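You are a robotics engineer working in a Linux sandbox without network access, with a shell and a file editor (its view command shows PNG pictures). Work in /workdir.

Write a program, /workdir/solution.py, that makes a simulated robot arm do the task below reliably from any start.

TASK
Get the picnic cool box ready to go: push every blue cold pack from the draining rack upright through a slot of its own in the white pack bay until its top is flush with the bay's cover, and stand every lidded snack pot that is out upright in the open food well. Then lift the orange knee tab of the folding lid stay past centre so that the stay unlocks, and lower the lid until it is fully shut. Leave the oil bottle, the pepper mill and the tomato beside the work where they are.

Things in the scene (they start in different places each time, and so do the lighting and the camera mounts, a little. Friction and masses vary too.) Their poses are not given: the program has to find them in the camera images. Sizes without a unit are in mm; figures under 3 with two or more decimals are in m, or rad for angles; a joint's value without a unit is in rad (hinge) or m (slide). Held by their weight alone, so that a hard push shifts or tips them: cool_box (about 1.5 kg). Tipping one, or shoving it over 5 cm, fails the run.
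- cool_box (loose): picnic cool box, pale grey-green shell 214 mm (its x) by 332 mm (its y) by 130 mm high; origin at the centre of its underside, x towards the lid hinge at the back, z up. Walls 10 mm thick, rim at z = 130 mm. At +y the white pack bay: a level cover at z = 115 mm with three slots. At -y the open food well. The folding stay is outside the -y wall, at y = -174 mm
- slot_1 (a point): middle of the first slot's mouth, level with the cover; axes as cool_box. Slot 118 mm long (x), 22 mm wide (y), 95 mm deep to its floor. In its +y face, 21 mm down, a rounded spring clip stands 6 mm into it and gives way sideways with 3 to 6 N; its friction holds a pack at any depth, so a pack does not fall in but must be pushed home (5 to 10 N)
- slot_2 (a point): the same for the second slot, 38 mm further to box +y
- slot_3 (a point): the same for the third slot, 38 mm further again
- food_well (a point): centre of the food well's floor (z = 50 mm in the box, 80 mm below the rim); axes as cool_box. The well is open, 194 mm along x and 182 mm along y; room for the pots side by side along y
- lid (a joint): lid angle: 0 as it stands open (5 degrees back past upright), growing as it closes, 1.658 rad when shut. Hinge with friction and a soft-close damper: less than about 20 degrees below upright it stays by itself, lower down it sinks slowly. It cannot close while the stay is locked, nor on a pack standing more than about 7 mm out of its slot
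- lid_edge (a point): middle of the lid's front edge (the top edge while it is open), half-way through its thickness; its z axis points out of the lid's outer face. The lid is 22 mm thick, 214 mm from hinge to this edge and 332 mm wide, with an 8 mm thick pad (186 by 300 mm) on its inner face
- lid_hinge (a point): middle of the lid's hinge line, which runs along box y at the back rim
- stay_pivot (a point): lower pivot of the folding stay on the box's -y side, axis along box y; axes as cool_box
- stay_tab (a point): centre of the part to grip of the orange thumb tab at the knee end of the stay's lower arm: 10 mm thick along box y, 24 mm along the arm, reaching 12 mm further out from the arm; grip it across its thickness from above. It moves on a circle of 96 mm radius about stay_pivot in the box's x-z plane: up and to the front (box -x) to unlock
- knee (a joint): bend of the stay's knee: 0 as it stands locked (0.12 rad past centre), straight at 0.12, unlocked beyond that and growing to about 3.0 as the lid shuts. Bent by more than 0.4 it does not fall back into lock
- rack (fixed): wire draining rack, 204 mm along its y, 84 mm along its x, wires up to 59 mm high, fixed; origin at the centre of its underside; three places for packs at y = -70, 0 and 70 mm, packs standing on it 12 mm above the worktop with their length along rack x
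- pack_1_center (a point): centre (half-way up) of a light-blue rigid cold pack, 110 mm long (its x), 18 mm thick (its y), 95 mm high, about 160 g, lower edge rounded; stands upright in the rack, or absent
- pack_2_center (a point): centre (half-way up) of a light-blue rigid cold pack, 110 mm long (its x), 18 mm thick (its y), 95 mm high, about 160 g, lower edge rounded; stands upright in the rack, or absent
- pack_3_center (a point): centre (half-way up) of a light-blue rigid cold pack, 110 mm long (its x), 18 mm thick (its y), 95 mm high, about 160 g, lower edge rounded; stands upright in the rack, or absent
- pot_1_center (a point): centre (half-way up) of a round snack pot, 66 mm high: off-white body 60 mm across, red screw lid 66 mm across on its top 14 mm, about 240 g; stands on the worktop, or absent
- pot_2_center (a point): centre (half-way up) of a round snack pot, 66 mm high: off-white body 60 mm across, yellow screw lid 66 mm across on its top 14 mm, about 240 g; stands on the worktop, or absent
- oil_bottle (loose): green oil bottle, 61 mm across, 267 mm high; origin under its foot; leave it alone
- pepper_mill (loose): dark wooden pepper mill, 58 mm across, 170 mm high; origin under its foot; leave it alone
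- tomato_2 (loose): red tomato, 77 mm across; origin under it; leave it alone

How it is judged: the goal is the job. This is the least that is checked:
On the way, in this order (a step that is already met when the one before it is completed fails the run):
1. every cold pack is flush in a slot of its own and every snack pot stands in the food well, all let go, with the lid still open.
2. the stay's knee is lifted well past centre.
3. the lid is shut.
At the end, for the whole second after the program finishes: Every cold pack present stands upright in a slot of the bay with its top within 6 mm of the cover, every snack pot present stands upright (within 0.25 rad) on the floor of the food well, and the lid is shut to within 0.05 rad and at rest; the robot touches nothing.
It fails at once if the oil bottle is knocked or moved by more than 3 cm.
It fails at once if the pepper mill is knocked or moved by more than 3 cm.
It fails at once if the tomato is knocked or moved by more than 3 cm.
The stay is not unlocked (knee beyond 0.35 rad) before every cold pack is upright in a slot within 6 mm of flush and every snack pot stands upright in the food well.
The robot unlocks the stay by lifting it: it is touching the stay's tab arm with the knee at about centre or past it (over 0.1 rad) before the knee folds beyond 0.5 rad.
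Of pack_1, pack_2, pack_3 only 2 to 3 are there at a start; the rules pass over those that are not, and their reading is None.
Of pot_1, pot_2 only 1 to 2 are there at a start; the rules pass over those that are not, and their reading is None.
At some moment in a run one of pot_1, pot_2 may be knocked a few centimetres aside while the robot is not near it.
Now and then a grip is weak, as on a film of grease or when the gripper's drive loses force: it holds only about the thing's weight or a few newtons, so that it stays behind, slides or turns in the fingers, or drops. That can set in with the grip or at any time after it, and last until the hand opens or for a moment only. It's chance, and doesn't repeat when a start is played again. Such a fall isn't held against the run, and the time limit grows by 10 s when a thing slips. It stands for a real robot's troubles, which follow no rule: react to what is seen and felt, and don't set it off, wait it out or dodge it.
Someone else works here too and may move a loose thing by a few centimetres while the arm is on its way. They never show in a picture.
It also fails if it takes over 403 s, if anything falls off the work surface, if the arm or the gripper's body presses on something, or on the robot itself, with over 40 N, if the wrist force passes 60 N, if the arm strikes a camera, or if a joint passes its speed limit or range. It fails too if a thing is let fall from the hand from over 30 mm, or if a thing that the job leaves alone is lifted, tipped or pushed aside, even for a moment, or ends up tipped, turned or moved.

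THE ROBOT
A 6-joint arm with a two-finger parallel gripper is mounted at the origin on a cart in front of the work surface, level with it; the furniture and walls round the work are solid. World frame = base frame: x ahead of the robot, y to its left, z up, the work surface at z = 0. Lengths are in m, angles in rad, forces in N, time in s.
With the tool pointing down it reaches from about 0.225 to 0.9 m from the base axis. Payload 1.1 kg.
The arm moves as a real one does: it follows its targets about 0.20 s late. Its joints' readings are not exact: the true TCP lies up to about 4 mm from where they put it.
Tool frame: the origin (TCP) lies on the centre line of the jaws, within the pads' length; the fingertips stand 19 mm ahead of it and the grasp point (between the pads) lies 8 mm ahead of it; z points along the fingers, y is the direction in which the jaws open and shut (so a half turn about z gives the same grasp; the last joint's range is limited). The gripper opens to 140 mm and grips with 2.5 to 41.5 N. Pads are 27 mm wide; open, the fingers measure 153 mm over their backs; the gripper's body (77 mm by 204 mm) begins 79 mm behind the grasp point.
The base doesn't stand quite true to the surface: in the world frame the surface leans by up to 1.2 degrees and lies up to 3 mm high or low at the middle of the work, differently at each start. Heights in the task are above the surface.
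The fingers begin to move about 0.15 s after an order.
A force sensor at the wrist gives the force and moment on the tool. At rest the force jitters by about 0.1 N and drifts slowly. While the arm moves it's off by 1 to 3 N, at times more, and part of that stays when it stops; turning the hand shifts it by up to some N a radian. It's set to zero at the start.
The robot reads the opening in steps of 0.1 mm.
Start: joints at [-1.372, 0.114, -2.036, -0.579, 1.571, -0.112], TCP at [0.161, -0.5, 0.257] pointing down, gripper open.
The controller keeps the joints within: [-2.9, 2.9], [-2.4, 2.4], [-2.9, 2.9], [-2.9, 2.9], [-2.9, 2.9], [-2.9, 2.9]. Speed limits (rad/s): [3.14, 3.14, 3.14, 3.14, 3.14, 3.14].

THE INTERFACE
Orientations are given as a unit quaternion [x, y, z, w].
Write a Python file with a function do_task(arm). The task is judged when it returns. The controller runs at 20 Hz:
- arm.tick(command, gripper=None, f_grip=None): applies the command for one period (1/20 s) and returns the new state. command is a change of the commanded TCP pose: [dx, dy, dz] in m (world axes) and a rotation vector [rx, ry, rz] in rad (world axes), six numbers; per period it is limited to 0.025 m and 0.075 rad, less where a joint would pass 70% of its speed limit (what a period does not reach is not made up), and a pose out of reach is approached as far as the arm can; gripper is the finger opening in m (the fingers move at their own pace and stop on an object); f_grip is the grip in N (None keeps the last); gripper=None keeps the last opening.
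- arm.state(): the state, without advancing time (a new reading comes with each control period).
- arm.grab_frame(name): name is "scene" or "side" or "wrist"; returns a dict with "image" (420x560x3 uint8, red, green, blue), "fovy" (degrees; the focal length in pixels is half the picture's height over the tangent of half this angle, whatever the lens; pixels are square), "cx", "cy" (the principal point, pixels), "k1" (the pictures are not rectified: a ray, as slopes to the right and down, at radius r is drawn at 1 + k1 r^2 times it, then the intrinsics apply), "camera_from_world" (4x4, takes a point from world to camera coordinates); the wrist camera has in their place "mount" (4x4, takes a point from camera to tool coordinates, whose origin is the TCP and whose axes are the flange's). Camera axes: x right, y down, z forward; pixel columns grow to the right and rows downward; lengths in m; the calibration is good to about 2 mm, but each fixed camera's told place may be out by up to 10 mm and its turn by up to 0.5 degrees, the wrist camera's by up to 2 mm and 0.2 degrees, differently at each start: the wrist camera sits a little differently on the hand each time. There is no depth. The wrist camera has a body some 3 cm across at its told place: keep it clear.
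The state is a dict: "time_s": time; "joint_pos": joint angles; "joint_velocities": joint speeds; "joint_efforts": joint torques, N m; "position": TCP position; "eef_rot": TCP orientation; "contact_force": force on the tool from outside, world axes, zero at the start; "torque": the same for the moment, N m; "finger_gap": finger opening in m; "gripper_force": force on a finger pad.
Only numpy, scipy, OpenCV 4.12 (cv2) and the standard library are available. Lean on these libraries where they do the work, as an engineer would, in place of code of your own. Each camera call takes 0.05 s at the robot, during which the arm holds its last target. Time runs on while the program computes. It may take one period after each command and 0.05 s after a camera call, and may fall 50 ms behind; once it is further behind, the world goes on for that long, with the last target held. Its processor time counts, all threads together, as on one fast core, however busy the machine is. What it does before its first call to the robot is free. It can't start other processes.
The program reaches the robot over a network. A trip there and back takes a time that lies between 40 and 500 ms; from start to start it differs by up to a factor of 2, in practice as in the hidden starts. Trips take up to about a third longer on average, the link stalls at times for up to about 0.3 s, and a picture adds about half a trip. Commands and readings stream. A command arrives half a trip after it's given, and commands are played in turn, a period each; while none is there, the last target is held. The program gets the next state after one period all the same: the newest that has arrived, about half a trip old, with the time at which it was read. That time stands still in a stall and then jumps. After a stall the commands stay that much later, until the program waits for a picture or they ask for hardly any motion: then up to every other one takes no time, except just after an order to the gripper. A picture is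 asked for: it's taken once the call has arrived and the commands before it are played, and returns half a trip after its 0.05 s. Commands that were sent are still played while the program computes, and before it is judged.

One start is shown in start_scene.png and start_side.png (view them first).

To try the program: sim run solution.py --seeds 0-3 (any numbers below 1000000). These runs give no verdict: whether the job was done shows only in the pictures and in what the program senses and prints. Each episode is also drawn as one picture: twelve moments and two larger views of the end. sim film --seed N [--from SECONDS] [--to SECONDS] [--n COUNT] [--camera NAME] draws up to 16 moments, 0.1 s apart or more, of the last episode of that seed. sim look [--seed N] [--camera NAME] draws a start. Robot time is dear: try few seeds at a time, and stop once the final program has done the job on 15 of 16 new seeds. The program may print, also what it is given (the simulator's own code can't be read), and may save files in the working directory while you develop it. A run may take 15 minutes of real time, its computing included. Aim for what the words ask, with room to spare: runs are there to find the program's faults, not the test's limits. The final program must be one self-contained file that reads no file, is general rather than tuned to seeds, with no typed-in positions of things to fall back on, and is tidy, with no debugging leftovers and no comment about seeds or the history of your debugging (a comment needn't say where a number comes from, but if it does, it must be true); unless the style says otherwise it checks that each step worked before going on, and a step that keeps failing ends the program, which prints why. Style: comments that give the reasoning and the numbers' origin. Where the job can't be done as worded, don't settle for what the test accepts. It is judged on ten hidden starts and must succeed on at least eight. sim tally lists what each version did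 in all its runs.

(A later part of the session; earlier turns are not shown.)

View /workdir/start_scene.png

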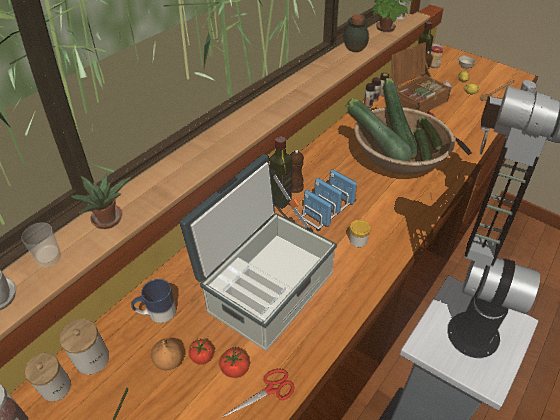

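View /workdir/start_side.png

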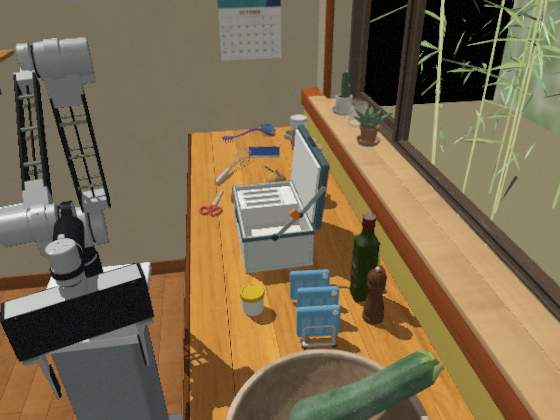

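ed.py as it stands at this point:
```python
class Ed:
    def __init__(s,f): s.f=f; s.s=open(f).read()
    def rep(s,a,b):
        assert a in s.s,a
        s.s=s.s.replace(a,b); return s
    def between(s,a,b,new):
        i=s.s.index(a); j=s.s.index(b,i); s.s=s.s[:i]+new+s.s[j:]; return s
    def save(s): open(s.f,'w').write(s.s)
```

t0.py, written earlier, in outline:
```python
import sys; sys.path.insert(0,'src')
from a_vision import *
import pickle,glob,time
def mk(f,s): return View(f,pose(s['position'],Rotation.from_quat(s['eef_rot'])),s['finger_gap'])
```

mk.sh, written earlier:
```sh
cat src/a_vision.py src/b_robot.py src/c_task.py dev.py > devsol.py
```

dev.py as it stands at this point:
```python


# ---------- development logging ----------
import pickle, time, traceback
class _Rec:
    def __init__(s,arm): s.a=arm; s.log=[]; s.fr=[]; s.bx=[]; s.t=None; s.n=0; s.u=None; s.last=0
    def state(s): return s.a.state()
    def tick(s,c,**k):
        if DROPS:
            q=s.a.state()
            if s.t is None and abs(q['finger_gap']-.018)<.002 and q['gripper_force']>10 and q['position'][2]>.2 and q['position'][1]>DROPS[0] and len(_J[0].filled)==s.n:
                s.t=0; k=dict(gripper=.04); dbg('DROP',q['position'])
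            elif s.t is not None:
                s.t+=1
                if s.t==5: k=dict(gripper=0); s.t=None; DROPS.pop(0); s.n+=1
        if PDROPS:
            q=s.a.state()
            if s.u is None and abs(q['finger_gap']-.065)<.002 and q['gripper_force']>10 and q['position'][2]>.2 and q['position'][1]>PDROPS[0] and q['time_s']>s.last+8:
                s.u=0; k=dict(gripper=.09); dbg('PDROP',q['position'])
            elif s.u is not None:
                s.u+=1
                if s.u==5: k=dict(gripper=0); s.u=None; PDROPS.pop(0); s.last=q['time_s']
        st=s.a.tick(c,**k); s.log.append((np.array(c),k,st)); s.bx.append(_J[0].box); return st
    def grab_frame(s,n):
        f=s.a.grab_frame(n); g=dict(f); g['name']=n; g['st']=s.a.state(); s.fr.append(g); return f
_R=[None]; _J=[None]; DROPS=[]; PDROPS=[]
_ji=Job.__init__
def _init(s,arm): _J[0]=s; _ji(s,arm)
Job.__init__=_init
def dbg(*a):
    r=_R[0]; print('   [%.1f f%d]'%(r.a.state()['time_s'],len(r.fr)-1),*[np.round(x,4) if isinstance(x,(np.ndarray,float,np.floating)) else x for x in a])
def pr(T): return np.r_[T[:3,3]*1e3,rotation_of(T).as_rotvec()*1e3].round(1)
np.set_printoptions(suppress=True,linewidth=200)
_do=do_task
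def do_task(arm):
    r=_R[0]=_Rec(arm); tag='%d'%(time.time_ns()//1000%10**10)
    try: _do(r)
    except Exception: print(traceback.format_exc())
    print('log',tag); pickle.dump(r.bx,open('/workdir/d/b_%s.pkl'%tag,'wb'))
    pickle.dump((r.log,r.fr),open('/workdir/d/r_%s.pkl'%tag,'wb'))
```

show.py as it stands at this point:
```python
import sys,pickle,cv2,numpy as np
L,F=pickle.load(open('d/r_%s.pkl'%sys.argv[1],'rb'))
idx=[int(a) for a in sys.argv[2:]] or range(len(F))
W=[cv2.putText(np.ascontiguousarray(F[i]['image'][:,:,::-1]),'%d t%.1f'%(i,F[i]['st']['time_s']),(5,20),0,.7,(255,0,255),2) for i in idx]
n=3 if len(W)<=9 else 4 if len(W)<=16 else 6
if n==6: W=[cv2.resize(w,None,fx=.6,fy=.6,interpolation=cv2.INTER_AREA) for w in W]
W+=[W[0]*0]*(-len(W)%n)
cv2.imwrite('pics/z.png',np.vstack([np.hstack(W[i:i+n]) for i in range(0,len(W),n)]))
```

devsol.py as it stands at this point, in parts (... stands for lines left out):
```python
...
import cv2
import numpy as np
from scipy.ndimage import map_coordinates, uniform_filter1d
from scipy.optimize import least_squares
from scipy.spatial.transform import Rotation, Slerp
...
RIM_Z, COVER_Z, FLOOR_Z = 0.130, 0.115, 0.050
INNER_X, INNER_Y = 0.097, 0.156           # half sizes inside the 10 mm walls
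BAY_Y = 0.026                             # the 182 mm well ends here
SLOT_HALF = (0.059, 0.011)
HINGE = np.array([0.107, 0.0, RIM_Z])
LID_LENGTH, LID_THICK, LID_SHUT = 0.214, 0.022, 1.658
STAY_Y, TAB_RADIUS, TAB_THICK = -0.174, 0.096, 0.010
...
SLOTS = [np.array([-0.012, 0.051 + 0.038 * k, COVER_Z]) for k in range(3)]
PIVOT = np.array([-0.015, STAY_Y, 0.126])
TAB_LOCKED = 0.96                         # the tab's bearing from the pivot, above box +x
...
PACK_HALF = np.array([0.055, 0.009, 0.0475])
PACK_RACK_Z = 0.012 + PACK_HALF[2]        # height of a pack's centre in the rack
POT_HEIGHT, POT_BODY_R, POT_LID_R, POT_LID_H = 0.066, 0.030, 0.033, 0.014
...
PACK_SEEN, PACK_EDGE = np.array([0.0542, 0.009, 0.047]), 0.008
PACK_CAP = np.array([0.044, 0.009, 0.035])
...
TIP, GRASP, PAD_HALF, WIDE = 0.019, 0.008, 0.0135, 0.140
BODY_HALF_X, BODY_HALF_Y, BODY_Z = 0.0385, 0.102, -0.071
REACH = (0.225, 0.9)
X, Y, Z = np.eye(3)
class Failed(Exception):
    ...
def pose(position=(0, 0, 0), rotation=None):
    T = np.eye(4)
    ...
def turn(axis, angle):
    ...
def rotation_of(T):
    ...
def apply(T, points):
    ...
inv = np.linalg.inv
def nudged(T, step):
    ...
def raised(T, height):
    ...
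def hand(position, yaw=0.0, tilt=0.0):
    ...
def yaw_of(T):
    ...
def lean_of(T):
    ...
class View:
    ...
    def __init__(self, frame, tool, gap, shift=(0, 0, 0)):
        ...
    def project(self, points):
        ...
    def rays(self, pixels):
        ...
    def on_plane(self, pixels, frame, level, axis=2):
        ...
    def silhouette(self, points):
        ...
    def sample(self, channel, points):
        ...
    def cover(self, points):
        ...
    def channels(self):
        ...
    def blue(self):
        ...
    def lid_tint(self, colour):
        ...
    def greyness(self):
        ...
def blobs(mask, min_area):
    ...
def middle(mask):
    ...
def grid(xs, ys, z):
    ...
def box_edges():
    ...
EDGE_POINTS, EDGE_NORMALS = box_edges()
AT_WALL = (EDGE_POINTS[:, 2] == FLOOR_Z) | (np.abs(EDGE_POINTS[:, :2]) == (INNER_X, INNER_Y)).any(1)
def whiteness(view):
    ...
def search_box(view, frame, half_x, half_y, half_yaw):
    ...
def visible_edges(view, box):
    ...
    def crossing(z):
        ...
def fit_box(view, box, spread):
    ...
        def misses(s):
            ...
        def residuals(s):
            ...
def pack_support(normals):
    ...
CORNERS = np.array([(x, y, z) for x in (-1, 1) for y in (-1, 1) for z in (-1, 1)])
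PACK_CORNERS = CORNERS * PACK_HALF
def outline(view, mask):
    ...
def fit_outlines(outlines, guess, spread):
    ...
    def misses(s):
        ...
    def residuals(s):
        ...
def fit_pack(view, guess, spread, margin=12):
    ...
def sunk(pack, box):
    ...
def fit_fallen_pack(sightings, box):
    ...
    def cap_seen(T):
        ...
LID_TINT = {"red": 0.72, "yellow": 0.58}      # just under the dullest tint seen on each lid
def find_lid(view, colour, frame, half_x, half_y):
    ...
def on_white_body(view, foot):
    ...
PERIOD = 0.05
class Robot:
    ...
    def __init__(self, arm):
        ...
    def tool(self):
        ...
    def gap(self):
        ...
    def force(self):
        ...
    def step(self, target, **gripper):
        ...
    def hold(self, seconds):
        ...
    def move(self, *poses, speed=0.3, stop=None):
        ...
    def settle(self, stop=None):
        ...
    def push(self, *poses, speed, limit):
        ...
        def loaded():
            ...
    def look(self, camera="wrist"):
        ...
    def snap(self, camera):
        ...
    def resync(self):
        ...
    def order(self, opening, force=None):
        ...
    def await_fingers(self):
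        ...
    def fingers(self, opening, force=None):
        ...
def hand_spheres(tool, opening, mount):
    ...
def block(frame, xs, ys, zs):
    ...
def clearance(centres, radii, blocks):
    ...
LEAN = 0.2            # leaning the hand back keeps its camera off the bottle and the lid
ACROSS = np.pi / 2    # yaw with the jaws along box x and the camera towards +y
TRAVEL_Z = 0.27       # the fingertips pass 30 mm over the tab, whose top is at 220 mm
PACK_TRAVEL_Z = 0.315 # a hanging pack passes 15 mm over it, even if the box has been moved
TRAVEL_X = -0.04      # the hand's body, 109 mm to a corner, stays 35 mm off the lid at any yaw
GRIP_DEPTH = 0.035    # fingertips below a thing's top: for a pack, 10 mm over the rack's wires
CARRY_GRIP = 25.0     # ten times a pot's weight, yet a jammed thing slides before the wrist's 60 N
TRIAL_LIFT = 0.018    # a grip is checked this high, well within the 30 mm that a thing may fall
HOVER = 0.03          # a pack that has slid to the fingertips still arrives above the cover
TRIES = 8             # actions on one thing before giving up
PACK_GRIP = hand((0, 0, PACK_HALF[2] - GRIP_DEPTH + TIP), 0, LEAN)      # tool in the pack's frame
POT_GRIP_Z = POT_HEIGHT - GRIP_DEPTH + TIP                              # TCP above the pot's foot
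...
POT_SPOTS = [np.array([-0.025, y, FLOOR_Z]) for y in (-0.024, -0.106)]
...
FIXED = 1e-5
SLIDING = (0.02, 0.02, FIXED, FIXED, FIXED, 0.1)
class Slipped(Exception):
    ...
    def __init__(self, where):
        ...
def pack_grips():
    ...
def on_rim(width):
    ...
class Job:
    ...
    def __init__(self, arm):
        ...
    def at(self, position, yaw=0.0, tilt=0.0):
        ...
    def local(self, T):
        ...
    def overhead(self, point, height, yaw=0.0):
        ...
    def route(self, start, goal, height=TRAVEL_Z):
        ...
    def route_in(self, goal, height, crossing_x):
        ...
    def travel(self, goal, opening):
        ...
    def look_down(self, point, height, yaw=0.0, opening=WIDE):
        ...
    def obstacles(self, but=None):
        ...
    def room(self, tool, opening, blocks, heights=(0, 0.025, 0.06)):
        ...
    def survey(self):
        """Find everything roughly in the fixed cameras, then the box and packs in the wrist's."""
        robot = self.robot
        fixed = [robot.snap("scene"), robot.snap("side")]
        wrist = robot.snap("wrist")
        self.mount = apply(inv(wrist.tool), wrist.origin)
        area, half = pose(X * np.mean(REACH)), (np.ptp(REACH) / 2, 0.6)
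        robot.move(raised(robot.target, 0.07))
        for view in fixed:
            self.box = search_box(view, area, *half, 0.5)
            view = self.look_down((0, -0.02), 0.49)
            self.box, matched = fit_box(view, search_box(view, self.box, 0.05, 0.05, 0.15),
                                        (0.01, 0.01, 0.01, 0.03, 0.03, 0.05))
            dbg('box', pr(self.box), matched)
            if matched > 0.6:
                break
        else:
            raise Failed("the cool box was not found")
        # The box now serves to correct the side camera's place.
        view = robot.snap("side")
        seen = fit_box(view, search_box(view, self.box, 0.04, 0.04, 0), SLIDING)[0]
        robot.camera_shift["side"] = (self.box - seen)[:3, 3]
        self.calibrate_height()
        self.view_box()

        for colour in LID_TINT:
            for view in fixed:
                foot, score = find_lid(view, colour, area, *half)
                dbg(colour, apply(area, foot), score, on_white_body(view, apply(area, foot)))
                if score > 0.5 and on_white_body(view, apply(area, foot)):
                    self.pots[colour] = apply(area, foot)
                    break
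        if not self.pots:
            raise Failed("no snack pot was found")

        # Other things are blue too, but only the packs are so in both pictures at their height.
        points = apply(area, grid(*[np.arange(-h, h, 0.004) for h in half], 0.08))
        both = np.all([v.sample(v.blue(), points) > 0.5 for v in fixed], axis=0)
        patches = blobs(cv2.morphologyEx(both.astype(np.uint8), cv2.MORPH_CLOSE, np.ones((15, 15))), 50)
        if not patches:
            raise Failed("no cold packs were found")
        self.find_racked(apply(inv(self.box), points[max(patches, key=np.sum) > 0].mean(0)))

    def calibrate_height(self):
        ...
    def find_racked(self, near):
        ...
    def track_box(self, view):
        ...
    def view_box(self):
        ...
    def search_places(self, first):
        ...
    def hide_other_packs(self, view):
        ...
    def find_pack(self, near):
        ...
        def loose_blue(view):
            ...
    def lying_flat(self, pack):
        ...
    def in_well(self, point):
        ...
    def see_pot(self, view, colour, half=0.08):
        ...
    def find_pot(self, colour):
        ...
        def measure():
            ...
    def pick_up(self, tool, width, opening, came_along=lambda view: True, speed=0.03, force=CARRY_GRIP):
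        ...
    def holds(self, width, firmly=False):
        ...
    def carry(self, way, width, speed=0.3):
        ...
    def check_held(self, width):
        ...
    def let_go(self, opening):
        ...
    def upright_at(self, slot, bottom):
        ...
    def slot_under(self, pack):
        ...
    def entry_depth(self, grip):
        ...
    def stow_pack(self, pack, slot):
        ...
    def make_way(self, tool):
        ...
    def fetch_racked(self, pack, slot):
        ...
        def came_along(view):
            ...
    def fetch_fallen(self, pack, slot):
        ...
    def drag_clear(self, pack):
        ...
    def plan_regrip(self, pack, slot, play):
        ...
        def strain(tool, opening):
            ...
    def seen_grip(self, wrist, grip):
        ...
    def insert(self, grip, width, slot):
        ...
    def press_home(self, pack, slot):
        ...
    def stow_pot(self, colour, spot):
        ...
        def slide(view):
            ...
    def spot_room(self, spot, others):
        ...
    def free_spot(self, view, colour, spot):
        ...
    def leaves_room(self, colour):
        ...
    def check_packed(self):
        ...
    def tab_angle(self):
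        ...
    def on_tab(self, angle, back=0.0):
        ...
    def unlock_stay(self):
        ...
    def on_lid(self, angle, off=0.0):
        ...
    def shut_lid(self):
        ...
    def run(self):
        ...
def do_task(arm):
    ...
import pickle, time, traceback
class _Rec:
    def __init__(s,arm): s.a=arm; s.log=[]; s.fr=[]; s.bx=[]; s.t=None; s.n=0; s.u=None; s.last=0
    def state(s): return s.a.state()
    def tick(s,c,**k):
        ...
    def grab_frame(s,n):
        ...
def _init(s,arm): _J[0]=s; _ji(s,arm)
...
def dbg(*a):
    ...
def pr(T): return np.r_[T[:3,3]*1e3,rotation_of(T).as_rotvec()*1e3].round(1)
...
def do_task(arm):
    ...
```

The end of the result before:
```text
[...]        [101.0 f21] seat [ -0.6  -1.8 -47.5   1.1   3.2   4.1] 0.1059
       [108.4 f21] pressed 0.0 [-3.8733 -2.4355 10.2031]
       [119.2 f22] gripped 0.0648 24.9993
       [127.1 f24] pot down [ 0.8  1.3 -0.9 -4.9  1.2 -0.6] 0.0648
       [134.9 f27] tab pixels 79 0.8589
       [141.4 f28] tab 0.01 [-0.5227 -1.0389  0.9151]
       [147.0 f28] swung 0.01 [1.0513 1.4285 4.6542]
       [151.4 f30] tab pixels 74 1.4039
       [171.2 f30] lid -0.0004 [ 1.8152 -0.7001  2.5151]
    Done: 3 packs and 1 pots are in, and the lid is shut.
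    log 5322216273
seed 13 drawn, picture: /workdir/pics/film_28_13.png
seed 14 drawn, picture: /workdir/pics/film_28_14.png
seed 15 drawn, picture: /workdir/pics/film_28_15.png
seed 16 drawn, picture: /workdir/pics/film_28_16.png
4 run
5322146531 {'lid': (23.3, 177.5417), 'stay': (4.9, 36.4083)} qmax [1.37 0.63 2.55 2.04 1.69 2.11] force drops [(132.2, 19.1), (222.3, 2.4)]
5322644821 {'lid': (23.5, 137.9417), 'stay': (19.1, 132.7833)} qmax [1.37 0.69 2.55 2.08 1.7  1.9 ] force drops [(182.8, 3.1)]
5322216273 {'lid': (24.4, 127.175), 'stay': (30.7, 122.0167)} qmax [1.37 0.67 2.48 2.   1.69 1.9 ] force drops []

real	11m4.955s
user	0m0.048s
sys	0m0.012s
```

```bash
cd /workdir; python3 - <<'E'
from ed import Ed
e=Ed('dev.py'); e.rep("except Exception: print","except BaseException: print").save()
E
sh mk.sh; sed 's/^        self.calibrate_height()/        dbg("shift",robot.camera_shift["side"]); raise Failed("probe")/' devsol.py > pr.py; sim run pr.py --seeds 14 | tee o3.txt; python3 - <<'E'
from t0 import *
tag=[l.split()[1] for l in open('o3.txt') if l.strip().startswith('log')][0]
L,F=pickle.load(open('d/r_%s.pkl'%tag,'rb'));cv2.imwrite('pics/z.png',cv2.resize(F[-1]['image'][130:290,190:360,::-1],None,fx=5,fy=5,interpolation=cv2.INTER_CUBIC))
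E
```

View /workdir/pics/z.png

```text
seed 14: ran (8.85 s, 1.14 s of it while the program computed)
  peaks (forces smoothed over 0.04 s; joint_speed as a share of its limit): {'wrist_N': 0.82, 'joint_speed': 0.25}
  printed:
       [7.0 f3] box [572.2 179.7  -7.  -14.6  -4.3  85.6] 0.9556
       [7.4 f4] shift [-0.0113 -0.0428  0.0006]
    Stopped: probe
    log 6005875254
seed 14 drawn, picture: /workdir/pics/film_29_14.png
1 run
```

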